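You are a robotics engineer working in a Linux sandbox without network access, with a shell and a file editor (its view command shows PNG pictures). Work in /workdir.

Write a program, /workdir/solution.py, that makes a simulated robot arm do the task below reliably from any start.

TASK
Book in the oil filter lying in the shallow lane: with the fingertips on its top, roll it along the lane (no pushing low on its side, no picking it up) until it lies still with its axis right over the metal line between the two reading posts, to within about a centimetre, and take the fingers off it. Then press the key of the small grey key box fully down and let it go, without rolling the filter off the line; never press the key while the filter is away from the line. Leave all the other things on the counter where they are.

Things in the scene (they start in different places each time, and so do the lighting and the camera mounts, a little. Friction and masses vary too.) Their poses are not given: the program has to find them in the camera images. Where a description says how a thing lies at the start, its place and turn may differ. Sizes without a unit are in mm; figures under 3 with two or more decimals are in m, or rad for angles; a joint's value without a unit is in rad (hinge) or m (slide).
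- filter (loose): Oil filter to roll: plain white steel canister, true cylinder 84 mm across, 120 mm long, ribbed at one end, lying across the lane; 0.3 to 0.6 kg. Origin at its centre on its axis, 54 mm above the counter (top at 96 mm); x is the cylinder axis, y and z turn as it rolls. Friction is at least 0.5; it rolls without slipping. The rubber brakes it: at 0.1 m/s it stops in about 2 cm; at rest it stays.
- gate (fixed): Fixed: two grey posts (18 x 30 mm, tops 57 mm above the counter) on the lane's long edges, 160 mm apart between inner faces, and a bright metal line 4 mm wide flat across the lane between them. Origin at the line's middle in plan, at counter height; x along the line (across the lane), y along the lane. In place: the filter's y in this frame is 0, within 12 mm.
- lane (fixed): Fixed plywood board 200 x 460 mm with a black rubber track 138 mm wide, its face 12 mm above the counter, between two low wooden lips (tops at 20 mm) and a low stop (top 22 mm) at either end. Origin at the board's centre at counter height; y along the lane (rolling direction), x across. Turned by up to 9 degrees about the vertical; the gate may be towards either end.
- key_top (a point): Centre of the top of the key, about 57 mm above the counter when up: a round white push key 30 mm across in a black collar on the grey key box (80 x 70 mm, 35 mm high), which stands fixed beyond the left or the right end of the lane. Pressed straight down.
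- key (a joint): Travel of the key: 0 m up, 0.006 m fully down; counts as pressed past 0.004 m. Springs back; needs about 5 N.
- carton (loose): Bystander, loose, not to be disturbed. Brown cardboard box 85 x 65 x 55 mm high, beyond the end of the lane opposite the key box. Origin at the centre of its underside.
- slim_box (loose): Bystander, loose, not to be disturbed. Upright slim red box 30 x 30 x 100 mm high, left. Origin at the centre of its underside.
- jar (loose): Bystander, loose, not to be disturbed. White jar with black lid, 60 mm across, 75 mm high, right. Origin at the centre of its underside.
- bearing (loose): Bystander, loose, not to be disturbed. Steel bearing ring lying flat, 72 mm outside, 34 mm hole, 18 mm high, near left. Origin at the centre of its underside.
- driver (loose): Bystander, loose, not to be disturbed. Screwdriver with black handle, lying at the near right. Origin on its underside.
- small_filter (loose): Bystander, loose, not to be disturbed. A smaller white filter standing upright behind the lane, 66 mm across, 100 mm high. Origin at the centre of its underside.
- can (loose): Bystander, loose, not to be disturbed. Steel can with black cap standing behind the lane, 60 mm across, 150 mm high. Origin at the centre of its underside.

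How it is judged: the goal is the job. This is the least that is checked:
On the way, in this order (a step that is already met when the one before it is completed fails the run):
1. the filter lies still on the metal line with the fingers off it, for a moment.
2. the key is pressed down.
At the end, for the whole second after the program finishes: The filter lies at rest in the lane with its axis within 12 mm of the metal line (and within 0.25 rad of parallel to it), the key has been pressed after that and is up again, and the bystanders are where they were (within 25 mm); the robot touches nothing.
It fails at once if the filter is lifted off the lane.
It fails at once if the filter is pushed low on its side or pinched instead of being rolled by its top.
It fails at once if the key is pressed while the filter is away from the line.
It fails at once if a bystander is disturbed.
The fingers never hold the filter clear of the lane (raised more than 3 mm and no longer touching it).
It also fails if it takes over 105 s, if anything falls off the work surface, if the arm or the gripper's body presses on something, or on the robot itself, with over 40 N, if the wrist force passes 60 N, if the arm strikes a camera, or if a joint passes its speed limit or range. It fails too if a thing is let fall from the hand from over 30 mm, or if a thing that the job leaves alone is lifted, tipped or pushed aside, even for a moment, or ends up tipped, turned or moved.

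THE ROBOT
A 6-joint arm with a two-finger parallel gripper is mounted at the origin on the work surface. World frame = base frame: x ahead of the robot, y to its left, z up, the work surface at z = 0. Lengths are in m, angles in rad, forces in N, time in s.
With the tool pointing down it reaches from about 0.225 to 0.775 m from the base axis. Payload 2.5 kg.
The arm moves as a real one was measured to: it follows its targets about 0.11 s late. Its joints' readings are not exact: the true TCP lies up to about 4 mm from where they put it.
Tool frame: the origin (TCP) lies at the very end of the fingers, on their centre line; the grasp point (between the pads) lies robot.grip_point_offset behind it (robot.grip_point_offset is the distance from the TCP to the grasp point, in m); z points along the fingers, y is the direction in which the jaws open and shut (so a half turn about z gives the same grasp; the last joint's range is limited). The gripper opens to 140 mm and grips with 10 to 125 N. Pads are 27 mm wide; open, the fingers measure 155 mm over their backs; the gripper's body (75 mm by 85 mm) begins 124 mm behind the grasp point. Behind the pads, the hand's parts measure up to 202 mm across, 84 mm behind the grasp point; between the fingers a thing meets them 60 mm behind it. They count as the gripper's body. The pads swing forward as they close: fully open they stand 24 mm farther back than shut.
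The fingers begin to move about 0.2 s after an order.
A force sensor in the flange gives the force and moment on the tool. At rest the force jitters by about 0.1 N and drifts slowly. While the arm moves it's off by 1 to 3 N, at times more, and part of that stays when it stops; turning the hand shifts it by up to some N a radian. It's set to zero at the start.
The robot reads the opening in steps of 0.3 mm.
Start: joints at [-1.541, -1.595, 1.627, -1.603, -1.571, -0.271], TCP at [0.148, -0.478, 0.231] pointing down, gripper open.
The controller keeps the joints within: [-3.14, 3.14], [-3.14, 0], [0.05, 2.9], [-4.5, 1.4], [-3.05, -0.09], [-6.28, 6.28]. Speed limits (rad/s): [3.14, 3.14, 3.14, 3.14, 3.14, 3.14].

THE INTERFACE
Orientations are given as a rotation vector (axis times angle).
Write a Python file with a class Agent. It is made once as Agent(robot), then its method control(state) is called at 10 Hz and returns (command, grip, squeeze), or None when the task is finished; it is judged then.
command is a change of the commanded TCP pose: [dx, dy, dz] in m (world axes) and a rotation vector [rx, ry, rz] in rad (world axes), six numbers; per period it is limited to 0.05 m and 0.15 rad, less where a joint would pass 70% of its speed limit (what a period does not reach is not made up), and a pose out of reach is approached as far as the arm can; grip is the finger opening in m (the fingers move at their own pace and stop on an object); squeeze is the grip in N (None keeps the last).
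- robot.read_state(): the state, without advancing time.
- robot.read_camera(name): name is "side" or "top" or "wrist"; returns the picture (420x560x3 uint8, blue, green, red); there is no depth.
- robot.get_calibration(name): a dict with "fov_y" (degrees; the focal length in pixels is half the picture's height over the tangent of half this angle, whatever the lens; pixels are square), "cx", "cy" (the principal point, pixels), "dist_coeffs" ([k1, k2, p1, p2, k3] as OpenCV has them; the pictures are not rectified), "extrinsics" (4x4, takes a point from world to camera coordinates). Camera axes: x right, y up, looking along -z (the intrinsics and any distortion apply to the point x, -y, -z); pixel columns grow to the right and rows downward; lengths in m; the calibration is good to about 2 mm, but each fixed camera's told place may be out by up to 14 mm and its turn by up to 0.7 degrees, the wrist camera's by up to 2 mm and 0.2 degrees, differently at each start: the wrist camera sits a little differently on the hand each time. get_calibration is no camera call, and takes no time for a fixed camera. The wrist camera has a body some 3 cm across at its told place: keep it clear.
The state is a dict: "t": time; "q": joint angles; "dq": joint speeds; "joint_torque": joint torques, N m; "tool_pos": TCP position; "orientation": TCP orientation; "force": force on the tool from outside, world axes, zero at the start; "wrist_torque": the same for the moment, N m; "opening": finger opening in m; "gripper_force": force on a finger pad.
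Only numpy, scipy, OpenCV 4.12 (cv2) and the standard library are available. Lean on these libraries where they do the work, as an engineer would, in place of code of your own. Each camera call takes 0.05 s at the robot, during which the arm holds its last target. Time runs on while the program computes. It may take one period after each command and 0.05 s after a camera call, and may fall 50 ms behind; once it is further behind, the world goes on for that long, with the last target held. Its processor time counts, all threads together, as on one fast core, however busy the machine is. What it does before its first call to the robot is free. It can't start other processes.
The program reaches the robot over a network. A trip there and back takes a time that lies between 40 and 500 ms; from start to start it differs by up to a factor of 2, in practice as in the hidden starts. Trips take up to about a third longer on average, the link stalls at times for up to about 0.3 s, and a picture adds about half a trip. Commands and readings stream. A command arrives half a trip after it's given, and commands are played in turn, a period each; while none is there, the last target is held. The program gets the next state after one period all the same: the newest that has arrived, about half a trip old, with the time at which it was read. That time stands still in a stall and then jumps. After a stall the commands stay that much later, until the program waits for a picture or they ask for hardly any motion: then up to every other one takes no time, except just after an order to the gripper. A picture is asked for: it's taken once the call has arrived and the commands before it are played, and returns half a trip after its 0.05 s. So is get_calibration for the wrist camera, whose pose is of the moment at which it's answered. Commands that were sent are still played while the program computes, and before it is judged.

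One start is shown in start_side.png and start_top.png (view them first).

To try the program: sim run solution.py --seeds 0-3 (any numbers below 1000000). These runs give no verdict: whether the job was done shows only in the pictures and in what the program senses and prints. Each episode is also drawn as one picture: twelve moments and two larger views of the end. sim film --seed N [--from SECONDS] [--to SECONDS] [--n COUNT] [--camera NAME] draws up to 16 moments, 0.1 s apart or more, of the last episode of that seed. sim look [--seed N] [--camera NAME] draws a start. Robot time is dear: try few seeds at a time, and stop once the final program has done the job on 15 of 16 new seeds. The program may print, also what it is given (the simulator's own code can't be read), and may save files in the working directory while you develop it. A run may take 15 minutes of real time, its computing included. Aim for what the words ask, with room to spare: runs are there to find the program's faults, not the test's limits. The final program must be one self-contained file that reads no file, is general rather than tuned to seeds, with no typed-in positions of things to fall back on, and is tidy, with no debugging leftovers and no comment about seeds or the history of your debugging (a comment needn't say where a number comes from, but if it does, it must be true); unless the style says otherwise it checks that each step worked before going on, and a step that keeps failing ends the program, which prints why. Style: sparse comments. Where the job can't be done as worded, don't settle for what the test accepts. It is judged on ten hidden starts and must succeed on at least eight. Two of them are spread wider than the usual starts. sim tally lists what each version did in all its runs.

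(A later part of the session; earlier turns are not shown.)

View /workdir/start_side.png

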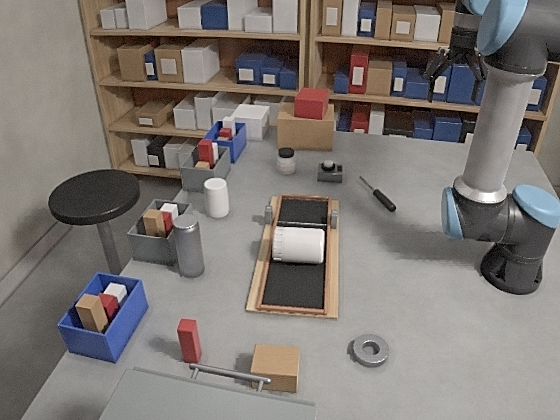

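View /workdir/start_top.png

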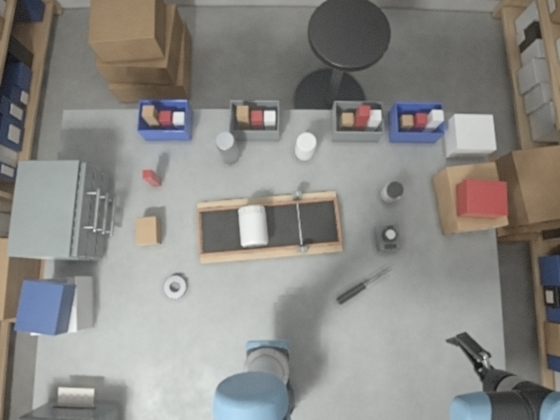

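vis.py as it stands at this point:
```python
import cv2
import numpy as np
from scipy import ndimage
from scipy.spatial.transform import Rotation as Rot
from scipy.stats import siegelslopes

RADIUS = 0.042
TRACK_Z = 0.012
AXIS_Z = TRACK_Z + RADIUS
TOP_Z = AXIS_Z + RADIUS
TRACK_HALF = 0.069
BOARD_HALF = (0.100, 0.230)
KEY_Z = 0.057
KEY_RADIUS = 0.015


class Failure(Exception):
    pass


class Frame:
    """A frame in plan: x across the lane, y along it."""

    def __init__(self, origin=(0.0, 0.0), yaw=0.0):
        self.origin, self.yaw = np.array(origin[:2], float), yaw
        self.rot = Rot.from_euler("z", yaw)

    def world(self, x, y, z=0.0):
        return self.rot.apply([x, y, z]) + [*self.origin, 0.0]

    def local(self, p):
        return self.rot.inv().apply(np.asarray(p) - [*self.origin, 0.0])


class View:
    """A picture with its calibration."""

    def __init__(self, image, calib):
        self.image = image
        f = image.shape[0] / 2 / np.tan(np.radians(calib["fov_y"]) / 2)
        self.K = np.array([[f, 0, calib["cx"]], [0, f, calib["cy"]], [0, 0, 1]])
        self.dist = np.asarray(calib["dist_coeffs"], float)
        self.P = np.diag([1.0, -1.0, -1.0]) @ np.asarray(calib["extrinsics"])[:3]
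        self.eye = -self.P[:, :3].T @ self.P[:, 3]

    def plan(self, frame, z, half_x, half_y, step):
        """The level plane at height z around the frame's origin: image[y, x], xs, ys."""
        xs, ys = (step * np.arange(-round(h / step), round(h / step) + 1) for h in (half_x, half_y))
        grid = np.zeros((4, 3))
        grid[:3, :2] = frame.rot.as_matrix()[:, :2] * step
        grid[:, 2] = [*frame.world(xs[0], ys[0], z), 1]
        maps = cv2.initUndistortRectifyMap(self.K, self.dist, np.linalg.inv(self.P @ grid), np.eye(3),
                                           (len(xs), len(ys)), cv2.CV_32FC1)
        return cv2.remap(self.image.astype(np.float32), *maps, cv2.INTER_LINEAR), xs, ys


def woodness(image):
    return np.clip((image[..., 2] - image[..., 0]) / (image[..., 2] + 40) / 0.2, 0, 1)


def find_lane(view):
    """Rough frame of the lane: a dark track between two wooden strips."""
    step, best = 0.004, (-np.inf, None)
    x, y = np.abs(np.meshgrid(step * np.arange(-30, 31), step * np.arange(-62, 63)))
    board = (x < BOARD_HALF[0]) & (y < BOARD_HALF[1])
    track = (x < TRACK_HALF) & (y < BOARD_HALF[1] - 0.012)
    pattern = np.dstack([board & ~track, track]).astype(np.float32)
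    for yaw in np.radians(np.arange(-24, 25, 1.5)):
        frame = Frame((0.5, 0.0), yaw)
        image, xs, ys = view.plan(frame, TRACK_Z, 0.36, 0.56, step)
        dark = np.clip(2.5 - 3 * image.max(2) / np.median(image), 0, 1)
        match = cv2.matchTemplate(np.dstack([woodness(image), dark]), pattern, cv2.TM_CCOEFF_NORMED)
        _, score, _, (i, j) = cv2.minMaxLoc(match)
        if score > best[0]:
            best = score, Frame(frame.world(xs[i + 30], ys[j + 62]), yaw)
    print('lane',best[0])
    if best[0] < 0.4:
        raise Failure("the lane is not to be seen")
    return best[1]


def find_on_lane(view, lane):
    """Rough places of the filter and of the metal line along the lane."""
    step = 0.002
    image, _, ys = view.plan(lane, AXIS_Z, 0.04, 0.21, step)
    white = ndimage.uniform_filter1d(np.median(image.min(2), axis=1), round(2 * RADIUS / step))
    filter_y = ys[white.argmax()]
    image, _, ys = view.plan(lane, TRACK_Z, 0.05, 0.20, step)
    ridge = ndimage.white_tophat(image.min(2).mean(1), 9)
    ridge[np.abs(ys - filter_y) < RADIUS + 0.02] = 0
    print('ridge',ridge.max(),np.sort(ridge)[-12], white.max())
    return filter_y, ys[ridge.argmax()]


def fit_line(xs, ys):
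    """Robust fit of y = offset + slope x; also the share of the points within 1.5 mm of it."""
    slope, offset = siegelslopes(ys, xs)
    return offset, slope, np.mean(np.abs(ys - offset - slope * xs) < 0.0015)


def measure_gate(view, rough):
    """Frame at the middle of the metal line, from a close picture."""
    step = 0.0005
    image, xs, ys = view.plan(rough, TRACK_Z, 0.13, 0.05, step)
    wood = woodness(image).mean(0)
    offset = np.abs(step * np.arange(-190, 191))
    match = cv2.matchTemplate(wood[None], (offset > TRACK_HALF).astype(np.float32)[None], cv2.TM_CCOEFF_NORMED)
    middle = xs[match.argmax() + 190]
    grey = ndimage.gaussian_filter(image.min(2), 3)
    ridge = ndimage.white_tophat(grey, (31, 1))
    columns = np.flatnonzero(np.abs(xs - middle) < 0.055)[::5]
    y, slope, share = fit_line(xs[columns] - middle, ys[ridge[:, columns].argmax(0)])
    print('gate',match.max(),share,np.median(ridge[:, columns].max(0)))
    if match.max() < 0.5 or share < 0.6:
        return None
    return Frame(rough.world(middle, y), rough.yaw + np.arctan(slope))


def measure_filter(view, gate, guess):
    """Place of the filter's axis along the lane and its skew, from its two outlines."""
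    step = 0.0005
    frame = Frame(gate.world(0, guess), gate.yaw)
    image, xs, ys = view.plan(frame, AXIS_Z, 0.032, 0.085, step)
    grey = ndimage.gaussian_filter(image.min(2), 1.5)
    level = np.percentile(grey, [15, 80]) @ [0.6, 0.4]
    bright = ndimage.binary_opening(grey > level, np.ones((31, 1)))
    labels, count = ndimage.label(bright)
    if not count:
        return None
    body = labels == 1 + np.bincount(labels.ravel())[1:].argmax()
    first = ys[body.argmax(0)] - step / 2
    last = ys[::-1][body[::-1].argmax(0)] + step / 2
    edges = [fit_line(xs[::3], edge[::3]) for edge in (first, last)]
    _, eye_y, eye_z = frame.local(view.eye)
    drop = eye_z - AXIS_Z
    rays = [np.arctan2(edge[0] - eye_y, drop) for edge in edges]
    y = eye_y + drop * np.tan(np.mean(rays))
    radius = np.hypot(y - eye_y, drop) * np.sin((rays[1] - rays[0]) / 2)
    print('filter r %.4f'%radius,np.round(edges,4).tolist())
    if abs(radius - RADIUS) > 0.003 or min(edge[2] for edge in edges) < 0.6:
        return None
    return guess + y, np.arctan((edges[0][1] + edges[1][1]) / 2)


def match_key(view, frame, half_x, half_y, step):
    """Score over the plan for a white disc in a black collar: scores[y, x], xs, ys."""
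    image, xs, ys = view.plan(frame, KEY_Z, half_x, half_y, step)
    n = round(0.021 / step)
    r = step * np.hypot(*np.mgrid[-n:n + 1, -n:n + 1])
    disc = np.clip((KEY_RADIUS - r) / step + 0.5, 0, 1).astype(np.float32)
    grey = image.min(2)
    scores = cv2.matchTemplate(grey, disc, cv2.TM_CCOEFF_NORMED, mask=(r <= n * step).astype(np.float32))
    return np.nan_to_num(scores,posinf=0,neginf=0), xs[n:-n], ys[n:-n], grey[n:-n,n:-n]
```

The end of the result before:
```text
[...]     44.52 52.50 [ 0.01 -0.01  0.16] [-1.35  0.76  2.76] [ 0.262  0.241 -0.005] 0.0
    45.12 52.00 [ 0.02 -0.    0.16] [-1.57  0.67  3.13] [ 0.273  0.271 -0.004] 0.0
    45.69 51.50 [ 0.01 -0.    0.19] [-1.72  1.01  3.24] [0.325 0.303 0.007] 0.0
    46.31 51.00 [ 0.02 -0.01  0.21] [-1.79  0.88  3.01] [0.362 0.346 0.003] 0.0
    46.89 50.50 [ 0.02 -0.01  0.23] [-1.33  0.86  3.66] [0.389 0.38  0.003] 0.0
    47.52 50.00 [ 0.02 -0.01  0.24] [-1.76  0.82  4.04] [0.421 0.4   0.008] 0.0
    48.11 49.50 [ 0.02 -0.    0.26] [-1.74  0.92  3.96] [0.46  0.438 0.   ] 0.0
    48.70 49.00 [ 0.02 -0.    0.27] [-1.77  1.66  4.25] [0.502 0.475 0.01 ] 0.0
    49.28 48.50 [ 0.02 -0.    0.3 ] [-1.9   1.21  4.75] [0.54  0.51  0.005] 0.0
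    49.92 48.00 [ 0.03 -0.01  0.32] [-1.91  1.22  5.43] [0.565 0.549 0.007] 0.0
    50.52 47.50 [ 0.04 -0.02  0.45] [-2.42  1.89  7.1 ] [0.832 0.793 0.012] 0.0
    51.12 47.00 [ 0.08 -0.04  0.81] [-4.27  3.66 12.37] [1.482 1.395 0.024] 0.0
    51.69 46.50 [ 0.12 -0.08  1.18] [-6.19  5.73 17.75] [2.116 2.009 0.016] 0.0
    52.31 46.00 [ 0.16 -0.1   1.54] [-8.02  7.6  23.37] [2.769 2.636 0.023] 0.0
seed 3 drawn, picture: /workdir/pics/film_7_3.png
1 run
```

```bash
cd /workdir; cat > solution.py <<'E'
"""Roll the oil filter onto the metal line with closed fingertips, then press the key."""
import cv2
import numpy as np
from scipy import ndimage
from scipy.spatial.transform import Rotation as Rot
from scipy.stats import siegelslopes

RADIUS = 0.042
TRACK_Z = 0.012
AXIS_Z = TRACK_Z + RADIUS
TOP_Z = AXIS_Z + RADIUS
TRACK_HALF = 0.069
BOARD_HALF = (0.100, 0.230)
KEY_Z = 0.057
KEY_RADIUS = 0.015
KEY_TRAVEL = 0.006

PERIOD = 0.1
DOWN = Rot.from_matrix([[0, -1, 0], [-1, 0, 0], [0, 0, -1]])  # camera on the right, jaws across the lane
TRAVEL_Z = 0.20
TIP_HALF = 0.0135
STIFFNESS = 12000.0  # N/m, fingertips against something rigid
ROLL_FORCE = 11.0
FORCE_LIMIT = 35.0
STROKE = 0.040  # most that the filter rolls in one stroke
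TOLERANCE = 0.003
ROLL_DEADLINE = 82.0
KEY_DEADLINE = 90.0
HOLD = np.zeros(6)


class Failure(Exception):
    pass


class Frame:
    """A frame in plan: x across the lane, y along it."""

    def __init__(self, origin, yaw=0.0):
        self.origin = np.array([origin[0], origin[1], 0.0])
        self.yaw = yaw
        self.rot = Rot.from_euler("z", yaw)

    def world(self, x, y, z=0.0):
        return self.rot.apply([x, y, z]) + self.origin

    def local(self, point):
        return self.rot.inv().apply(point - self.origin)


class View:
    """A picture with its calibration."""

    def __init__(self, image, calib):
        self.image = image.astype(np.float32)
        f = image.shape[0] / 2 / np.tan(np.radians(calib["fov_y"]) / 2)
        self.K = np.array([[f, 0, calib["cx"]], [0, f, calib["cy"]], [0, 0, 1]])
        self.dist = np.asarray(calib["dist_coeffs"], float)
        self.P = np.diag([1.0, -1.0, -1.0]) @ np.asarray(calib["extrinsics"])[:3]
        self.eye = -self.P[:, :3].T @ self.P[:, 3]

    def plan(self, frame, z, half_x, half_y, step):
        """The level plane at height z around the frame's origin: image[y, x], xs, ys."""
        xs, ys = (step * np.arange(-round(h / step), round(h / step) + 1) for h in (half_x, half_y))
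        grid = np.zeros((4, 3))
        grid[:3, :2] = frame.rot.as_matrix()[:, :2] * step
        grid[:, 2] = [*frame.world(xs[0], ys[0], z), 1]
        maps = cv2.initUndistortRectifyMap(self.K, self.dist, np.linalg.inv(self.P @ grid), np.eye(3),
                                           (len(xs), len(ys)), cv2.CV_32FC1)
        return cv2.remap(self.image, *maps, cv2.INTER_LINEAR), xs, ys


def woodness(image):
    return np.clip((image[..., 2] - image[..., 0]) / (image[..., 2] + 40) / 0.2, 0, 1)


def fit_line(xs, ys):
    """Robust fit of y = offset + slope x; also the share of the points within 1.5 mm of it."""
    slope, offset = siegelslopes(ys, xs)
    return offset, slope, np.mean(np.abs(ys - offset - slope * xs) < 0.0015)


def find_lane(view):
    """Rough frame of the lane: a dark track in a wooden border."""
    step, nx, ny = 0.004, 30, 62
    x, y = np.abs(np.meshgrid(step * np.arange(-nx, nx + 1), step * np.arange(-ny, ny + 1)))
    board = (x < BOARD_HALF[0]) & (y < BOARD_HALF[1])
    track = (x < TRACK_HALF) & (y < BOARD_HALF[1] - 0.012)
    pattern = np.dstack([board & ~track, track]).astype(np.float32)
    best, lane = 0.45, None
    for yaw in np.radians(np.arange(-21, 22, 1.5)):
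        workspace = Frame((0.5, 0.0), yaw)
        image, xs, ys = view.plan(workspace, TRACK_Z, 0.36, 0.56, step)
        dark = np.clip(2.5 - 3 * image.max(2) / np.median(image), 0, 1)
        match = cv2.matchTemplate(np.dstack([woodness(image), dark]), pattern, cv2.TM_CCOEFF_NORMED)
        _, score, _, (i, j) = cv2.minMaxLoc(match)
        if score > best:
            best, lane = score, Frame(workspace.world(xs[i + nx], ys[j + ny]), yaw)
    return lane


def find_on_lane(view, lane):
    """Rough places of the filter and of the metal line along the lane."""
    step = 0.002
    image, _, ys = view.plan(lane, AXIS_Z, 0.04, 0.21, step)
    white = ndimage.uniform_filter1d(np.median(image.min(2), axis=1), round(2 * RADIUS / step))
    filter_y = ys[white.argmax()]
    image, _, ys = view.plan(lane, TRACK_Z, 0.05, 0.20, step)
    ridge = ndimage.white_tophat(image.min(2).mean(1), 9)
    ridge[np.abs(ys - filter_y) < RADIUS + 0.02] = 0
    return filter_y, ys[ridge.argmax()]


def find_key(view, frame, half_x, half_y, step, skip_y=0.0):
    """Frame at the white disc in a black collar, looked for at |y| >= skip_y."""
    image, xs, ys = view.plan(frame, KEY_Z, half_x, half_y, step)
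    n = round(0.021 / step)
    r = step * np.hypot(*np.mgrid[-n:n + 1, -n:n + 1])
    disc = np.clip((KEY_RADIUS - r) / step + 0.5, 0, 1).astype(np.float32)
    match = cv2.matchTemplate(image.min(2), disc, cv2.TM_CCOEFF_NORMED, mask=(r <= n * step).astype(np.float32))
    match[~(np.abs(match) <= 1)] = 0  # featureless patches have no valid score
    match[np.abs(ys[n:-n]) < skip_y] = 0
    _, score, _, (i, j) = cv2.minMaxLoc(match)
    return Frame(frame.world(xs[i + n], ys[j + n])) if score > 0.75 else None


def measure_gate(view, rough):
    """Frame at the middle of the metal line, from a close picture."""
    step, n = 0.0005, 190
    image, xs, ys = view.plan(rough, TRACK_Z, 0.14, 0.05, step)
    border = (step * np.abs(np.arange(-n, n + 1)) > TRACK_HALF).astype(np.float32)
    match = cv2.matchTemplate(woodness(image).mean(0)[None], border[None], cv2.TM_CCOEFF_NORMED)
    middle = xs[match.argmax() + n]
    ridge = ndimage.white_tophat(ndimage.gaussian_filter(image.min(2), 3), (31, 1))
    columns = np.flatnonzero(np.abs(xs - middle) < 0.055)[::5]
    y, slope, share = fit_line(xs[columns] - middle, ys[ridge[:, columns].argmax(0)])
    if match.max() < 0.5 or share < 0.6:
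        return None
    return Frame(rough.world(middle, y), rough.yaw + np.arctan(slope))


def measure_filter(view, gate, guess):
    """Place of the filter's axis along the lane and its skew, from its two outlines."""
    step = 0.0005
    frame = Frame(gate.world(0, guess), gate.yaw)
    image, xs, ys = view.plan(frame, AXIS_Z, 0.032, 0.085, step)
    grey = ndimage.gaussian_filter(image.min(2), 1.5)
    level = np.percentile(grey, [15, 80]) @ [0.6, 0.4]
    labels, count = ndimage.label(ndimage.binary_opening(grey > level, np.ones((31, 1))))
    if not count:
        return None
    body = labels == 1 + np.bincount(labels.ravel())[1:].argmax()
    outlines = ys[body.argmax(0)] - step / 2, ys[::-1][body[::-1].argmax(0)] + step / 2
    offsets, slopes, shares = np.transpose([fit_line(xs[::3], outline[::3]) for outline in outlines])
    # The axis lies on the bisector of the two rays that graze the cylinder.
    _, eye_y, eye_z = frame.local(view.eye)
    drop = eye_z - AXIS_Z
    rays = np.arctan2(offsets - eye_y, drop)
    y = eye_y + drop * np.tan(rays.mean())
    radius = np.hypot(y - eye_y, drop) * np.sin((rays[1] - rays[0]) / 2)
    if abs(radius - RADIUS) > 0.003 or shares.min() < 0.6:
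        return None
    return guess + y, np.arctan(slopes.mean())


def tip_offset(arc):
    """Lead of the fingertips over the axis and their height over the top, after rolling arc from centred.

    The flat end of the fingers rolls on the top; past its ends, its edge rides round with the surface.
    """
    flat = np.clip(arc, -TIP_HALF, TIP_HALF)
    angle = (arc - flat) / RADIUS
    return flat + RADIUS * np.sin(angle), RADIUS * (np.cos(angle) - 1)


def ease(duration):
    u = np.linspace(0, 1, max(2, int(np.ceil(duration / PERIOD))) + 1)[1:]
    return u * u * (3 - 2 * u)


class Agent:
    def __init__(self, robot):
        self.robot = robot
        self.state = None
        self.trace = []
        self.position = self.rotation = None  # commanded pose
        self.wrist = self.mount = None
        self.gate = None
        self.top_z = None  # commanded height at which the fingertips just touch the filter
        self.script = self.run()

    def control(self, state):
        self.state = state
        self.trace.append(state)
        command = next(self.script, None)
        return None if command is None else (command, 0.0, 40.0)

    def run(self):
        self.position = np.array(self.state["tool_pos"])
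        self.rotation = Rot.from_rotvec(self.state["orientation"])
        try:
            filter_y, key = yield from self.survey()
            filter_y = yield from self.roll_to_line(filter_y)
            yield from self.press_key(key)
            print(f"Done: filter {filter_y * 1000:+.1f} mm from the line, key pressed and released.")
        except Failure as reason:
            print(f"Stopped: {reason}.")
        yield from self.rise()
        yield from self.hold(3)

    # Motion

    def step(self, position, rotation=None):
        rotation = self.rotation if rotation is None else rotation
        command = np.r_[position - self.position, (rotation * self.rotation.inv()).as_rotvec()]
        self.position, self.rotation = position, rotation
        return command

    def hold(self, periods):
        for _ in range(periods):
            yield HOLD

    def move(self, goal, rotation=None, speed=0.22):
        start, start_rotation = self.position, self.rotation
        turn = np.zeros(3) if rotation is None else (rotation * start_rotation.inv()).as_rotvec()
        distance = np.linalg.norm(goal - start)
        for u in ease(max(distance / speed, np.linalg.norm(turn) / 0.6, 2.5 * np.sqrt(distance))):
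            yield self.step(start + u * (goal - start), Rot.from_rotvec(u * turn) * start_rotation)

    def move_z(self, z, speed=0.22):
        yield from self.move(np.r_[self.position[:2], z], speed=speed)

    def rise(self):
        if self.position[2] < TRAVEL_Z:
            yield from self.move_z(TRAVEL_Z)

    def check_arrival(self):
        for _ in range(30):
            if np.linalg.norm(self.state["tool_pos"] - self.position) < 0.001:
                return
            yield HOLD
        raise Failure("the arm does not reach its target")

    # Sensing

    def tool_pose(self):
        pose = np.eye(4)
        pose[:3, :3], pose[:3, 3] = self.rotation.as_matrix(), self.position
        return pose

    def look(self):
        """Wrist picture with the arm at rest."""
        yield from self.hold(4)
        image = self.robot.read_camera("wrist")
        self.state = self.robot.read_state()
        yield from self.check_arrival()
        if self.wrist is None:
            self.wrist = self.robot.get_calibration("wrist")
            self.mount = self.wrist["extrinsics"] @ self.tool_pose()
        return View(image, {**self.wrist, "extrinsics": self.mount @ np.linalg.inv(self.tool_pose())})

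    def resting_force(self):
        yield from self.hold(3)
        self.robot.get_calibration("wrist")  # returns only once the commands sent have been played
        yield from self.hold(3)
        return np.mean([state["force"][2] for state in self.trace[-2:]])

    def feel_down(self, zero, force, floor):
        """Descend until the fingertips bear the force; returns the force at rest, or None at the floor."""
        lead = 0.0014  # staying this close to the last reported height bounds the force, however late it is
        while self.position[2] > floor and self.state["t"] < KEY_DEADLINE + 10:
            if self.state["force"][2] - zero > force:
                load = (yield from self.resting_force()) - zero
                if load > force:
                    return load
            z = np.clip(self.state["tool_pos"][2] - lead, self.position[2] - 0.0005, self.position[2])
            yield self.step(np.r_[self.position[:2], z])
        return None

    # The job

    def survey(self):
        """Fixes the gate's frame; returns the rough places of the filter and the key."""
        for _ in range(3):
            top = View(self.robot.read_camera("top"), self.robot.get_calibration("top"))
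            lane = find_lane(top)
            key = lane and find_key(top, lane, 0.28, 0.62, 0.002, skip_y=BOARD_HALF[1] + 0.02)
            if key:
                break
        else:
            raise Failure(f"the {'key' if lane else 'lane'} is not to be seen from above")
        filter_y, line_y = find_on_lane(top, lane)
        rough = Frame(lane.world(0, line_y), lane.yaw)
        yield from self.move(rough.world(0, 0.07, TRAVEL_Z), rough.rot * DOWN)
        for ahead, z in (0.07, 0.15), (0.05, 0.18), (0.09, 0.18):
            yield from self.move(rough.world(0, ahead, z))
            self.gate = measure_gate((yield from self.look()), rough)
            if self.gate:
                return filter_y - line_y, Frame(key.origin + self.gate.origin - rough.origin)
        raise Failure("the metal line is not to be seen")

    def locate_filter(self, guess):
        for ahead, z in (0.05, 0.115), (0.07, 0.16), (0.04, 0.20):
            yield from self.move(self.gate.world(0, guess + ahead, z), self.gate.rot * DOWN)
            found = measure_filter((yield from self.look()), self.gate, guess)
            if found:
                if abs(found[1]) > 0.2:
                    raise Failure("the filter lies askew in the lane")
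                return found[0]
        raise Failure("the filter is not to be seen where it should be")

    def roll_to_line(self, guess):
        y = yield from self.locate_filter(guess)
        misses = 0
        while True:
            if abs(y) <= TOLERANCE:
                before, y = y, (yield from self.locate_filter(y))
                if abs(y - before) < 0.001:
                    return y
                travel = 0.0
            else:
                travel = yield from self.stroke(y)
                before, y = y, (yield from self.locate_filter(y + travel))
            if abs(y - before - travel) > 0.001 + 0.4 * abs(travel):
                misses += 1
                self.top_z = None
            if misses > 3:
                raise Failure("the filter does not follow the fingers")
            if abs(y) > TOLERANCE and self.state["t"] > ROLL_DEADLINE:
                raise Failure(f"out of time with the filter {y * 1000:+.0f} mm from the line")

    def stroke(self, y):
        """One stroke towards the line with the filter at y; returns how far it should have rolled."""
        sense = -np.sign(y)
        zero = self.state["force"][2]
        if self.top_z is None:
            # The height is felt with the flat of the tips, so this stroke starts nearer the middle.
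            back = min(abs(y) / 2, 0.008)
            length = min(abs(y), back + STROKE / 2)
            yield from self.move(self.gate.world(0, y - sense * back, TOP_Z + 0.012))
            yield from self.move_z(TOP_Z + 0.006)
            zero = yield from self.resting_force()
            load = yield from self.feel_down(zero, 4.0, TOP_Z - 0.010)
            if load is None:
                raise Failure("the fingers do not meet the top of the filter")
            self.top_z = self.position[2] + load / STIFFNESS
        else:
            length = abs(y) / np.ceil(abs(y) / STROKE)
            back = length / 2
            yield from self.move(self.gate.world(0, y + sense * tip_offset(-back)[0], self.top_z + 0.006))

        def path(rolled):
            lead, height = tip_offset(rolled - back)
            return self.gate.world(0, y + sense * (rolled + lead), self.top_z - ROLL_FORCE / STIFFNESS + height)

        yield from self.move(path(0.0), speed=0.012)
        self.trace.clear()
        for u in ease(0.6 + length / 0.03):
            if np.linalg.norm(self.state["force"]) > FORCE_LIMIT:
                raise Failure("too much force while rolling")
            yield self.step(path(u * length))
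        yield HOLD
        yield from self.move_z(self.top_z + 0.008, speed=0.025)

        # The ground seems to tilt a little through the joints' errors: follow it by the force.
        middle = path(back)
        loads = [state["force"][2] - zero for state in self.trace
                 if np.linalg.norm(state["tool_pos"] - middle) < 0.02 and state["tool_pos"][2] < self.top_z + 0.0005]
        if length > STROKE / 2 and len(loads) >= 3:
            self.top_z += np.clip((np.median(loads) - ROLL_FORCE) / STIFFNESS, -0.0007, 0.001)
        return sense * length

    def press_key(self, rough):
        key_z = KEY_Z + (0.0 if self.top_z is None else self.top_z - TOP_Z)
        reason = "out of time for the key"
        for attempt in range(3):
            if self.state["t"] > KEY_DEADLINE:
                break
            yield from self.rise()
            yield from self.move(rough.world(0, 0.015, TRAVEL_Z + 0.02 * attempt), DOWN)
            key = find_key((yield from self.look()), rough, 0.065, 0.065, 0.0007)
            if key is None:
                reason = "the key is not to be seen from close by"
                continue
            yield from self.move(key.world(0, 0, TRAVEL_Z))
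            yield from self.move_z(key_z + 0.004, speed=0.13)
            zero = yield from self.resting_force()
            self.trace.clear()
            load = yield from self.feel_down(zero, 9.0, key_z - KEY_TRAVEL - 0.007)
            stop_z = self.state["tool_pos"][2]
            spring = [state["force"][2] - zero for state in self.trace
                      if 0.001 < state["tool_pos"][2] - stop_z < 0.004]
            yield from self.move_z(key_z + 0.01, speed=0.03)
            if load is not None and spring and np.median(spring) > 1.2:
                return
            reason = "the key does not give way down to its stop"
        raise Failure(reason)
E
cat > dbg_tail.py <<'E'


# ---- development logging ----
import pickle, time
_A=Agent; _mf=measure_filter; _fk=find_key; LOG={'st':[],'im':[]}
def measure_filter(view,gate,guess):
    r=_mf(view,gate,guess); LOG['im'].append((view.image.astype(np.uint8),view.K,view.dist,view.P,gate.origin,gate.yaw,guess))
    print('  t %.1f filt guess %.1f ->'%(LOG['st'][-1][0]['t'],guess*1e3), r and '%.1f skew %.3f'%(r[0]*1e3,r[1]), 'topz',AG.top_z and round(AG.top_z*1e3,2)); return r
def find_key(view,frame,*a,**k):
    r=_fk(view,frame,*a,**k); print('  key',r and r.origin.round(4), frame.origin.round(4)); return r
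class Agent(_A):
    def control(s,st):
        global AG; AG=s
        LOG['st'].append((st,s.position))
        r=super().control(st)
        if r is None:
            pickle.dump(LOG,open('data/L_%.4f.pkl'%s.gate.origin[1],'wb')); print('  log L_%.4f'%s.gate.origin[1])
        return r
    def feel_down(s,zero,force,floor):
        t=s.state['t']; r=yield from super().feel_down(zero,force,floor)
        z=s.state['tool_pos'][2]
        sp=[q['force'][2]-zero for q in s.trace if 0.001<q['tool_pos'][2]-z<0.004 and q['t']>=t]
        print('  feel t %.1f-%.1f load'%(t,s.state['t']),r and round(r,1),'z %.2f'%(z*1e3),'spring %.2f'%np.median(sp)); return r
E
cat > plot.py <<'E'
import pickle,sys,numpy as np,cv2
rows=[]
for f in sys.argv[1:]:
    L=pickle.load(open(f,'rb'))['st']
    t=np.array([s['t'] for s,_ in L]);F=np.array([s['force'] for s,_ in L]);z=np.array([s['tool_pos'][2] for s,_ in L])
    im=np.full((330,1800,3),255,np.uint8);X=(t/t[-1]*1790).astype(int)
    for v in range(-10,31,5): cv2.line(im,(0,240-v*7),(1800,240-v*7),(220,220,220));cv2.putText(im,str(v),(0,240-v*7),0,.4,(0,0,0))
    for s in range(0,int(t[-1]),5): cv2.putText(im,str(s),(int(s/t[-1]*1790),325),0,.4,(0,0,0))
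    for y,c in[(F[:,0],(0,160,0)),(F[:,1],(0,160,255)),(F[:,2],(0,0,255)),((z-0.096)*500,(255,0,0))]:
        cv2.polylines(im,[np.c_[X,240-y*7].astype(np.int32)],False,c,1,cv2.LINE_AA)
    rows.append(im)
cv2.imwrite('m.png',np.vstack(rows))
E
cat solution.py dbg_tail.py > dbg.py; sim run dbg.py --seeds 4-5; python3 plot.py data/L_*
```

View /workdir/m.png

```text
seed 4: ran (52.43 s, 0.21 s of it while the program computed)
  peaks (forces smoothed over 0.04 s; joint_speed as a share of its limit): {'wrist_N': 18.4, 'joint_speed': 0.31}
  printed:
      key [0.552  0.3341 0.    ] [ 0.586  -0.0517  0.    ]
      t 6.3 filt guess 178.0 -> 177.9 skew -0.019 topz None
      feel t 8.3-12.3 load 13.4 z 92.82 spring 1.09
      t 15.7 filt guess 149.9 -> 149.8 skew -0.012 topz 93.19
      t 20.9 filt guess 112.4 -> 112.5 skew -0.016 topz 93.31
      t 26.0 filt guess 75.0 -> 75.3 skew -0.009 topz 93.34
      t 31.1 filt guess 37.7 -> 37.5 skew -0.010 topz 93.3
      t 36.3 filt guess 0.0 -> -0.1 skew -0.020 topz 93.3
      t 37.3 filt guess -0.1 -> -0.2 skew -0.020 topz 93.3
      key [0.5576 0.3346 0.    ] [0.5604 0.3325 0.    ]
      feel t 43.8-49.0 load 16.2 z 47.62 spring 3.41
    Done: filter -0.2 mm from the line, key pressed and released.
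      log L_-0.1802
seed 5: ran (59.71 s, 0.24 s of it while the program computed)
  peaks (forces smoothed over 0.04 s; joint_speed as a share of its limit): {'wrist_N': 21.86, 'joint_speed': 0.35}
  printed:
      key [ 0.4447 -0.3206  0.    ] [0.5053 0.0678 0.    ]
      t 7.7 filt guess -194.0 -> -196.8 skew -0.039 topz None
      feel t 10.0-14.5 load 19.2 z 93.26 spring -0.34
      t 17.6 filt guess -168.8 -> -169.0 skew -0.036 topz 93.55
      t 22.7 filt guess -135.2 -> -135.2 skew -0.038 topz 93.22
      t 27.7 filt guess -101.4 -> -101.4 skew -0.039 topz 93.23
      t 32.7 filt guess -67.6 -> -67.6 skew -0.037 topz 93.14
      t 37.7 filt guess -33.8 -> -33.9 skew -0.039 topz 93.22
      t 42.7 filt guess 0.0 -> -0.1 skew -0.037 topz 93.1
      t 43.8 filt guess -0.1 -> -0.1 skew -0.036 topz 93.1
      key [ 0.4459 -0.3267  0.    ] [ 0.4396 -0.3211  0.    ]
      feel t 50.7-56.2 load 19.8 z 48.00 spring 4.01
    Done: filter -0.1 mm from the line, key pressed and released.
      log L_0.1392
seed 4 drawn, picture: /workdir/pics/film_9_4.png
seed 5 drawn, picture: /workdir/pics/film_9_5.png
2 run
```

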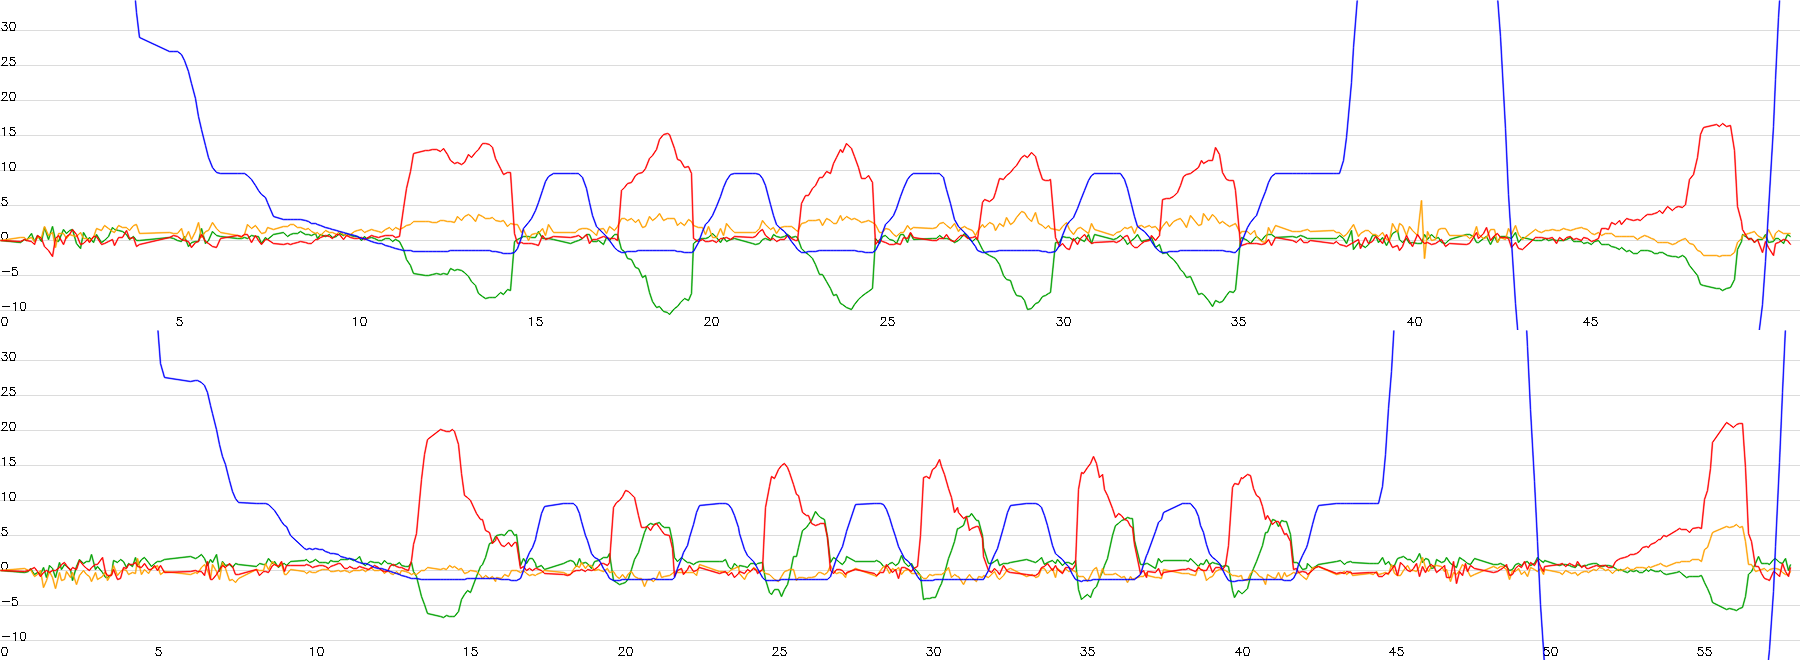

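View /workdir/pics/film_9_5.png

```bash
cd /workdir; sim film --seed 4 --from 17 --to 20.5 --n 12 --camera side; sim tally
```

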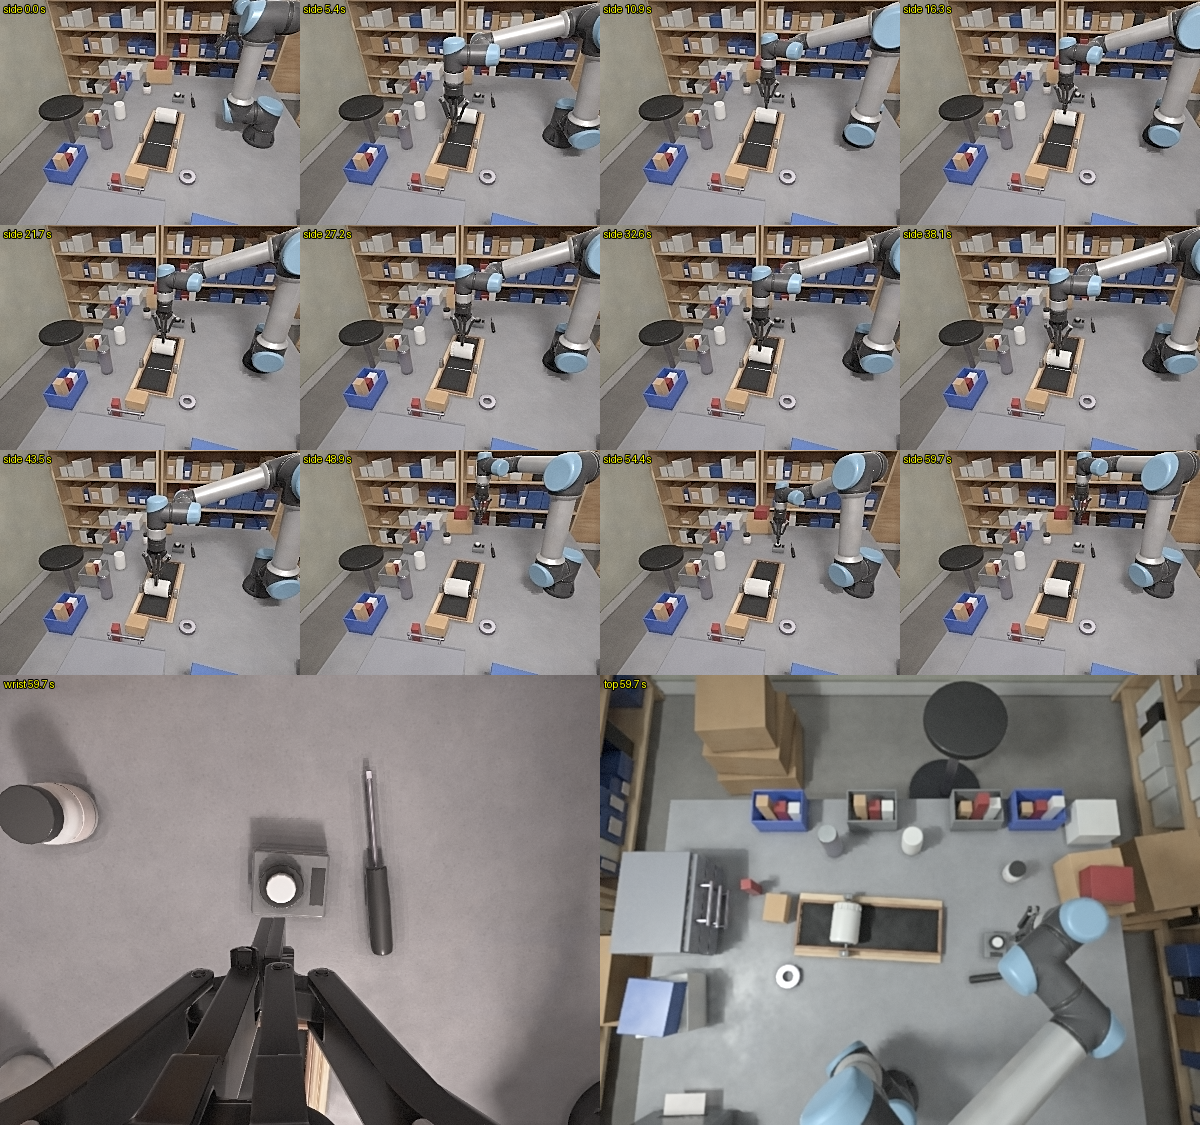

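```text
picture: /workdir/pics/part_0_4.png
version 1, ex0.py: 1 runs, on seeds 0; peak wrist force 0 N, highest fall 0 mm, largest shift of a thing to be left alone 0 mm
version 2, ex1.py: 5 runs, on seeds 0-4; peak wrist force 2 N, highest fall 0 mm, largest shift of a thing to be left alone 0 mm
version 3, ex2.py: 1 runs, on seeds 3; peak wrist force 25 N, highest fall 0 mm, largest shift of a thing to be left alone 0 mm
version 4, dbg.py: 2 runs, on seeds 4-5; peak wrist force 22 N, highest fall 0 mm, largest shift of a thing to be left alone 0 mm
The program as it stands hasn't run.
```

```bash
cd /workdir; python3 - <<'E'
s=open('solution.py').read()
def rep(a,b):
    global s
    assert s.count(a)==1,a
    s=s.replace(a,b)
rep("""TOLERANCE = 0.003
ROLL_DEADLINE = 82.0
KEY_DEADLINE = 90.0
""","""AIM = 0.003
TOLERANCE = 0.010
ROLL_DEADLINE = 78.0  # s, the latest start of a stroke, and so on
KEY_DEADLINE = 88.0
CHECK_DEADLINE = 94.0
FEEL_DEADLINE = 100.0
""")
rep("KEY_DEADLINE + 10","FEEL_DEADLINE")
rep("""        self.gate = None
""","""        self.gate = None
        self.skew = 0.0
""")
rep("""            print(f"Done: filter""","""            filter_y = yield from self.check_filter(filter_y)
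            print(f"Done: filter""")
rep("""                if abs(found[1]) > 0.2:
                    raise Failure("the filter lies askew in the lane")
                return found[0]
""","""                y, self.skew = found
                if abs(self.skew) > 0.2:
                    raise Failure("the filter lies askew in the lane")
                return y
""")
rep("""            if abs(y) <= TOLERANCE:
                before, y = y, (yield from self.locate_filter(y))
                if abs(y - before) < 0.001:
                    return y
                travel = 0.0
            else:
                travel = yield from self.stroke(y)
                before, y = y, (yield from self.locate_filter(y + travel))
            if abs(y - before - travel) > 0.001 + 0.4 * abs(travel):
                misses += 1
                self.top_z = None
            if misses > 3:
                raise Failure("the filter does not follow the fingers")
            if abs(y) > TOLERANCE and self.state["t"] > ROLL_DEADLINE:
                raise Failure(f"out of time with the filter {y * 1000:+.0f} mm from the line")
""","""            there = abs(y) <= AIM
            if not there and self.state["t"] > ROLL_DEADLINE:
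                raise Failure(f"out of time with the filter {y * 1000:+.0f} mm from the line")
            travel = 0.0 if there else (yield from self.stroke(y))
            expected = y + travel
            y = yield from self.locate_filter(expected)
            if abs(y - expected) > 0.001 + 0.4 * abs(travel):
                misses += 1
                self.top_z = None
                if misses > 3:
                    raise Failure("the filter does not move as the fingers should move it")
            elif there:
                return y
""")
rep("""        zero = self.state["force"][2]
        if self.top_z""","""        axis = Frame(self.gate.world(0, y), self.gate.yaw + self.skew)
        zero = self.state["force"][2]
        if self.top_z""")
rep("self.gate.world(0, y - sense * back, TOP_Z + 0.012)","axis.world(0, -sense * back, TOP_Z + 0.012)")
rep("TOP_Z + 0.006)","TOP_Z + 0.007)")
rep("self.gate.world(0, y + sense * tip_offset(-back)[0],","axis.world(0, sense * tip_offset(-back)[0],")
rep("self.gate.world(0, y + sense * (rolled + lead),","axis.world(0, sense * (rolled + lead),")
rep("# The ground seems to tilt a little through the joints' errors: follow it by the force.","# The arm's height error varies along the lane: follow it by the force in mid-stroke.")
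s+='''
    def check_filter(self, y):
        if self.state["t"] < CHECK_DEADLINE:
            yield from self.rise()
            yield from self.move(self.gate.world(0, y + 0.05, TRAVEL_Z), self.gate.rot * DOWN)
            y = yield from self.locate_filter(y)
        if abs(y) > TOLERANCE:
            raise Failure(f"the filter has moved to {y * 1000:+.0f} mm from the line")
        return y
'''
open('solution.py','w').write(s)
E
rm data/L_*; cat solution.py dbg_tail.py > dbg.py; sim run dbg.py --seeds 6-9; python3 plot.py data/L_*
```

View /workdir/m.png

```text
seed 6: ran (54.39 s, 0.25 s of it while the program computed)
  peaks (forces smoothed over 0.04 s; joint_speed as a share of its limit): {'wrist_N': 19.95, 'joint_speed': 0.32}
  printed:
      key [0.5067 0.41   0.    ] [0.5165 0.0196 0.    ]
      t 7.2 filt guess -144.0 -> -146.9 skew -0.022 topz None
      feel t 9.5-14.6 load 18.6 z 93.14 spring 0.54
      t 17.8 filt guess -118.9 -> -118.9 skew -0.011 topz 93.53
      t 23.1 filt guess -79.3 -> -79.3 skew -0.010 topz 93.34
      t 28.4 filt guess -39.7 -> -39.6 skew -0.008 topz 93.3
      t 33.8 filt guess 0.0 -> -0.2 skew -0.010 topz 93.29
      t 34.9 filt guess -0.2 -> -0.4 skew -0.010 topz 93.29
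      key [0.5119 0.4147 0.    ] [0.5084 0.4154 0.    ]
      feel t 41.0-46.9 load 16.4 z 47.59 spring 3.62
      t 51.2 filt guess -0.4 -> -0.4 skew -0.013 topz 93.29
    Done: filter -0.4 mm from the line, key pressed and released.
      log L_0.0590
seed 7: ran (54.9 s, 0.22 s of it while the program computed)
  peaks (forces smoothed over 0.04 s; joint_speed as a share of its limit): {'wrist_N': 18.44, 'joint_speed': 0.31}
  printed:
      key [0.5054 0.3747 0.    ] [0.558  0.0235 0.    ]
      t 6.6 filt guess 148.0 -> 147.0 skew 0.019 topz None
      feel t 8.8-14.0 load 15.7 z 92.94 spring -0.23
      t 17.4 filt guess 119.0 -> 118.9 skew 0.018 topz 93.23
      t 22.7 filt guess 79.3 -> 79.4 skew 0.000 topz 93.31
      t 28.0 filt guess 39.7 -> 39.9 skew 0.011 topz 93.02
      t 33.4 filt guess 0.0 -> -0.3 skew 0.011 topz 93.14
      t 34.5 filt guess -0.3 -> -0.3 skew 0.013 topz 93.14
      key [0.5069 0.378  0.    ] [0.5041 0.3773 0.    ]
      feel t 41.0-47.0 load 16.2 z 47.70 spring 3.17
      t 51.7 filt guess -0.3 -> -0.2 skew 0.012 topz 93.14
    Done: filter -0.2 mm from the line, key pressed and released.
      log L_-0.0716
seed 8: ran (57.51 s, 0.26 s of it while the program computed)
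  peaks (forces smoothed over 0.04 s; joint_speed as a share of its limit): {'wrist_N': 20.42, 'joint_speed': 0.3}
  printed:
      key [0.4805 0.3495 0.    ] [ 0.5405 -0.0048  0.    ]
      t 7.2 filt guess -178.0 -> -176.8 skew -0.016 topz None
      feel t 9.3-14.2 load 15.7 z 92.98 spring -0.33
      t 17.5 filt guess -148.8 -> -148.9 skew 0.000 topz 93.2
      t 22.6 filt guess -111.7 -> -111.4 skew 0.000 topz 93.14
      t 27.7 filt guess -74.2 -> -74.7 skew 0.000 topz 93.2
      t 32.9 filt guess -37.3 -> -37.5 skew 0.000 topz 93.23
      t 38.1 filt guess 0.0 -> 0.2 skew -0.005 topz 93.32
      t 39.1 filt guess 0.2 -> 0.3 skew 0.000 topz 93.32
      key [0.4752 0.355  0.    ] [0.4745 0.3564 0.    ]
      feel t 45.0-50.3 load 18.1 z 47.84 spring 3.09
      t 54.3 filt guess 0.3 -> 0.1 skew -0.010 topz 93.32
    Done: filter +0.1 mm from the line, key pressed and released.
      log L_0.0519
seed 9: ran (53.08 s, 0.26 s of it while the program computed)
  peaks (forces smoothed over 0.04 s; joint_speed as a share of its limit): {'wrist_N': 17.93, 'joint_speed': 0.29}
  printed:
      key [0.5615 0.366  0.    ] [ 0.5912 -0.037   0.    ]
      t 7.1 filt guess -142.0 -> -142.4 skew 0.040 topz None
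      feel t 9.4-14.3 load 14.0 z 92.84 spring -0.06
      t 17.5 filt guess -114.4 -> -114.3 skew 0.038 topz 92.89
      t 22.6 filt guess -76.2 -> -76.2 skew 0.036 topz 92.97
      t 27.8 filt guess -38.1 -> -38.2 skew 0.039 topz 93.11
      t 32.9 filt guess 0.0 -> 0.1 skew 0.037 topz 93.2
      t 34.0 filt guess 0.1 -> 0.1 skew 0.034 topz 93.2
      key [0.5426 0.3594 0.    ] [0.5419 0.3594 0.    ]
      feel t 40.0-45.7 load 15.6 z 47.61 spring 2.72
      t 49.9 filt guess 0.1 -> 0.0 skew 0.036 topz 93.2
    Done: filter +0.0 mm from the line, key pressed and released.
      log L_0.0063
seed 6 drawn, picture: /workdir/pics/film_13_6.png
seed 7 drawn, picture: /workdir/pics/film_13_7.png
seed 8 drawn, picture: /workdir/pics/film_13_8.png
seed 9 drawn, picture: /workdir/pics/film_13_9.png
4 run
```

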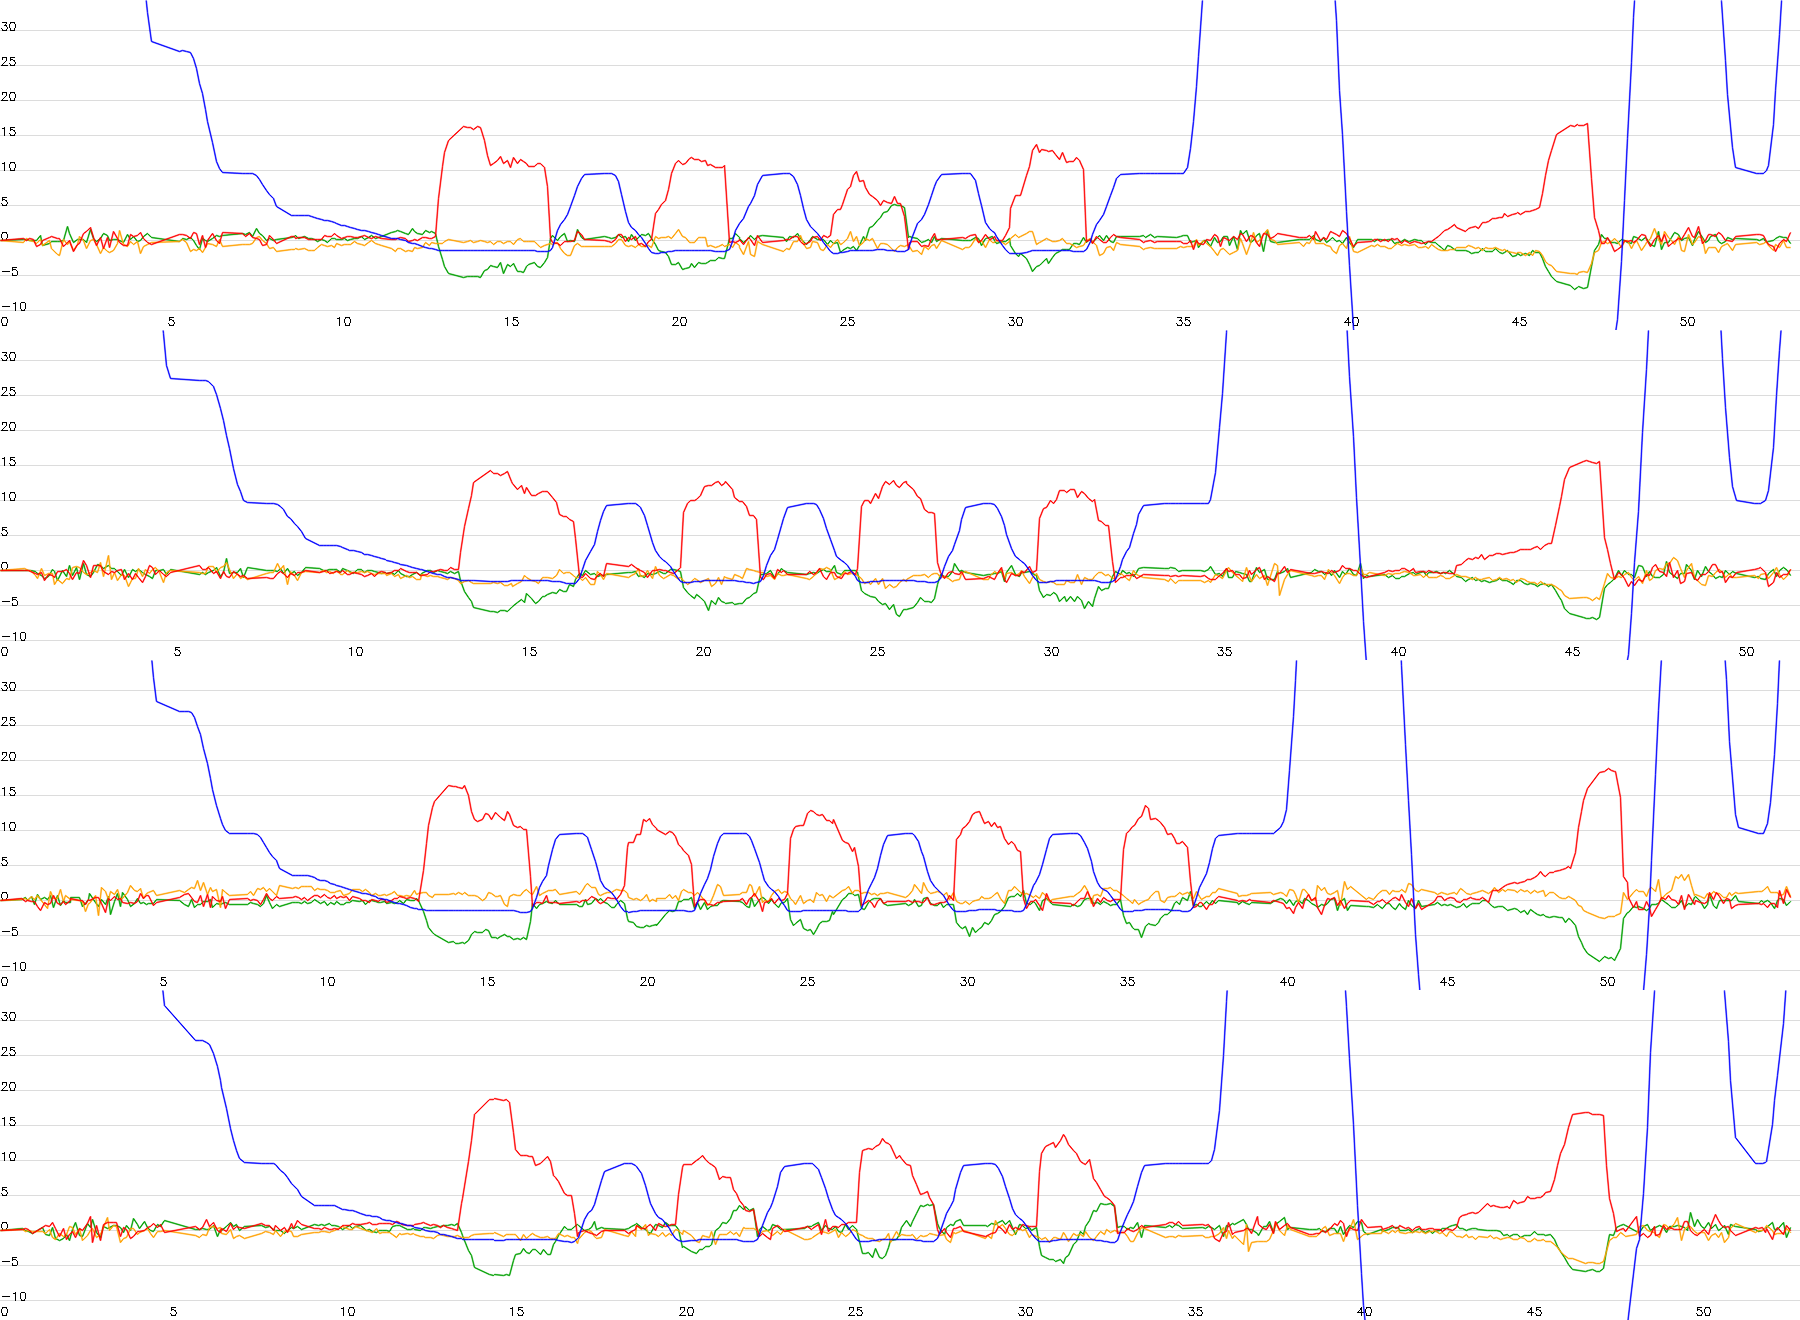

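```bash
cd /workdir; python3 - <<'E'
s=open('solution.py').read()
a="""    return offset, slope, np.mean(np.abs(ys - offset - slope * xs) < 0.0015)
"""
b="""    near = np.abs(ys - offset - slope * xs) < 0.0015
    if near.sum() > 2:
        slope, offset = np.polyfit(xs[near], ys[near], 1)
    return offset, slope, near.mean()
"""
assert a in s
s=s.replace(a,b).replace("ROLL_DEADLINE = 78.0  # s, the latest start of a stroke, and so on\n","# Latest times for each step, to end within 105 s.\nROLL_DEADLINE = 78.0\n").replace("HOLD = np.zeros(6)\n","").replace("PERIOD = 0.1\n","PERIOD = 0.1\nHOLD = np.zeros(6)\n").replace("TOLERANCE = 0.010\n","TOLERANCE = 0.010\n\n")
open('solution.py','w').write(s)
E
cat > t2.py <<'E'
from solution import *
import pickle,glob
rng=np.random.default_rng(0)
augs={'id':(1,1,(1,1,1)),'dark':(.5,1,(1,1,1)),'bright':(1.5,1,(1,1,1)),'g.7':(1,.7,(1,1,1)),'g1.5':(1,1.5,(1,1,1)),'warm':(1,1,(.88,1,1.1)),'cold':(1,1,(1.1,1,.9))}
def A(im,a): return np.clip(255*(im/255.)**a[1]*a[0]*np.array(a[2])+rng.normal(0,3,im.shape),0,255).astype(np.uint8)
for n,a in augs.items():
    out=[]
    for f in sorted(glob.glob('data/w_*')):
        d=pickle.load(open(f,'rb'))
        def go(a):
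            V=[View(A(x[0],a),x[1]) for x in d]
            l=find_lane(V[0]); fy,gy=find_on_lane(V[0],l); k=find_key(V[0],l,.28,.62,.002,.25)
            g=measure_gate(V[3],Frame(l.world(0,gy),l.yaw)); kk=find_key(V[2] if k.origin[1]<0 else V[5],k,.065,.065,.0007)
            return np.r_[l.world(0,fy),k.origin,g.origin,kk.origin]
        try: out.append(round(np.abs(go(a)-go(augs['id'])).max()*1e3,1))
        except Exception as e: out.append(repr(e))
    e=[]
    for f in glob.glob('data/L_*'):
        for im,K,dist,P,o,yaw,guess in pickle.load(open(f,'rb'))['im']:
            v=View.__new__(View);v.K,v.dist,v.P=K,dist,P;v.eye=-P[:,:3].T@P[:,3]
            v.image=im.astype(np.float32);r0=measure_filter(v,Frame(o,yaw),guess)
            v.image=A(im,a).astype(np.float32);r=measure_filter(v,Frame(o,yaw),guess+rng.uniform(-.02,.02))
            e.append(np.nan if r is None else abs(r[0]-r0[0])*1e3)
    print(n,list(map(str,out)),'filter misses',np.isnan(e).sum(),'of',len(e),'max mm %.2f'%np.nanmax(e))
E
python3 t2.py; sim run solution.py --seeds 100-103
```

```text
id ['0.0', '0.5', '0.0', '0.0', '0.5'] filter misses 0 of 29 max mm 0.07
dark ['1.0', '0.0', '0.0', '1.0', '2.5'] filter misses 0 of 29 max mm 0.14
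bright ['AttributeError("\'NoneType\' object has no attribute \'origin\'")', '2.0', '1.0', '2.5', '1.7'] filter misses 0 of 29 max mm 0.97
g.7 ['0.5', '0.5', '1.0', '1.0', '3.0'] filter misses 0 of 29 max mm 0.49
g1.5 ['0.0', '0.5', '0.5', '0.5', '0.0'] filter misses 0 of 29 max mm 1.26
warm ['0.5', '3.0', '1.0', '3.0', '3.0'] filter misses 0 of 29 max mm 0.08
cold ['4.0', '1.0', '2.0', '3.0', '3.5'] filter misses 0 of 29 max mm 0.54
seed 100: ran (56.03 s, 0.23 s of it while the program computed)
  peaks (forces smoothed over 0.04 s; joint_speed as a share of its limit): {'wrist_N': 17.88, 'joint_speed': 0.32}
  printed:
    Done: filter +0.0 mm from the line, key pressed and released.
seed 101: ran (54.1 s, 0.25 s of it while the program computed)
  peaks (forces smoothed over 0.04 s; joint_speed as a share of its limit): {'wrist_N': 20.47, 'joint_speed': 0.27}
  printed:
    Done: filter -0.3 mm from the line, key pressed and released.
seed 102: ran (54.1 s, 0.27 s of it while the program computed)
  peaks (forces smoothed over 0.04 s; joint_speed as a share of its limit): {'wrist_N': 20.4, 'joint_speed': 0.3}
  printed:
    Done: filter -0.0 mm from the line, key pressed and released.
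seed 103: ran (62.31 s, 0.28 s of it while the program computed)
  peaks (forces smoothed over 0.04 s; joint_speed as a share of its limit): {'wrist_N': 20.38, 'joint_speed': 0.3}
  printed:
    Done: filter -0.1 mm from the line, key pressed and released.
seed 100 drawn, picture: /workdir/pics/film_17_100.png
seed 101 drawn, picture: /workdir/pics/film_17_101.png
seed 102 drawn, picture: /workdir/pics/film_17_102.png
seed 103 drawn, picture: /workdir/pics/film_17_103.png
4 run
```

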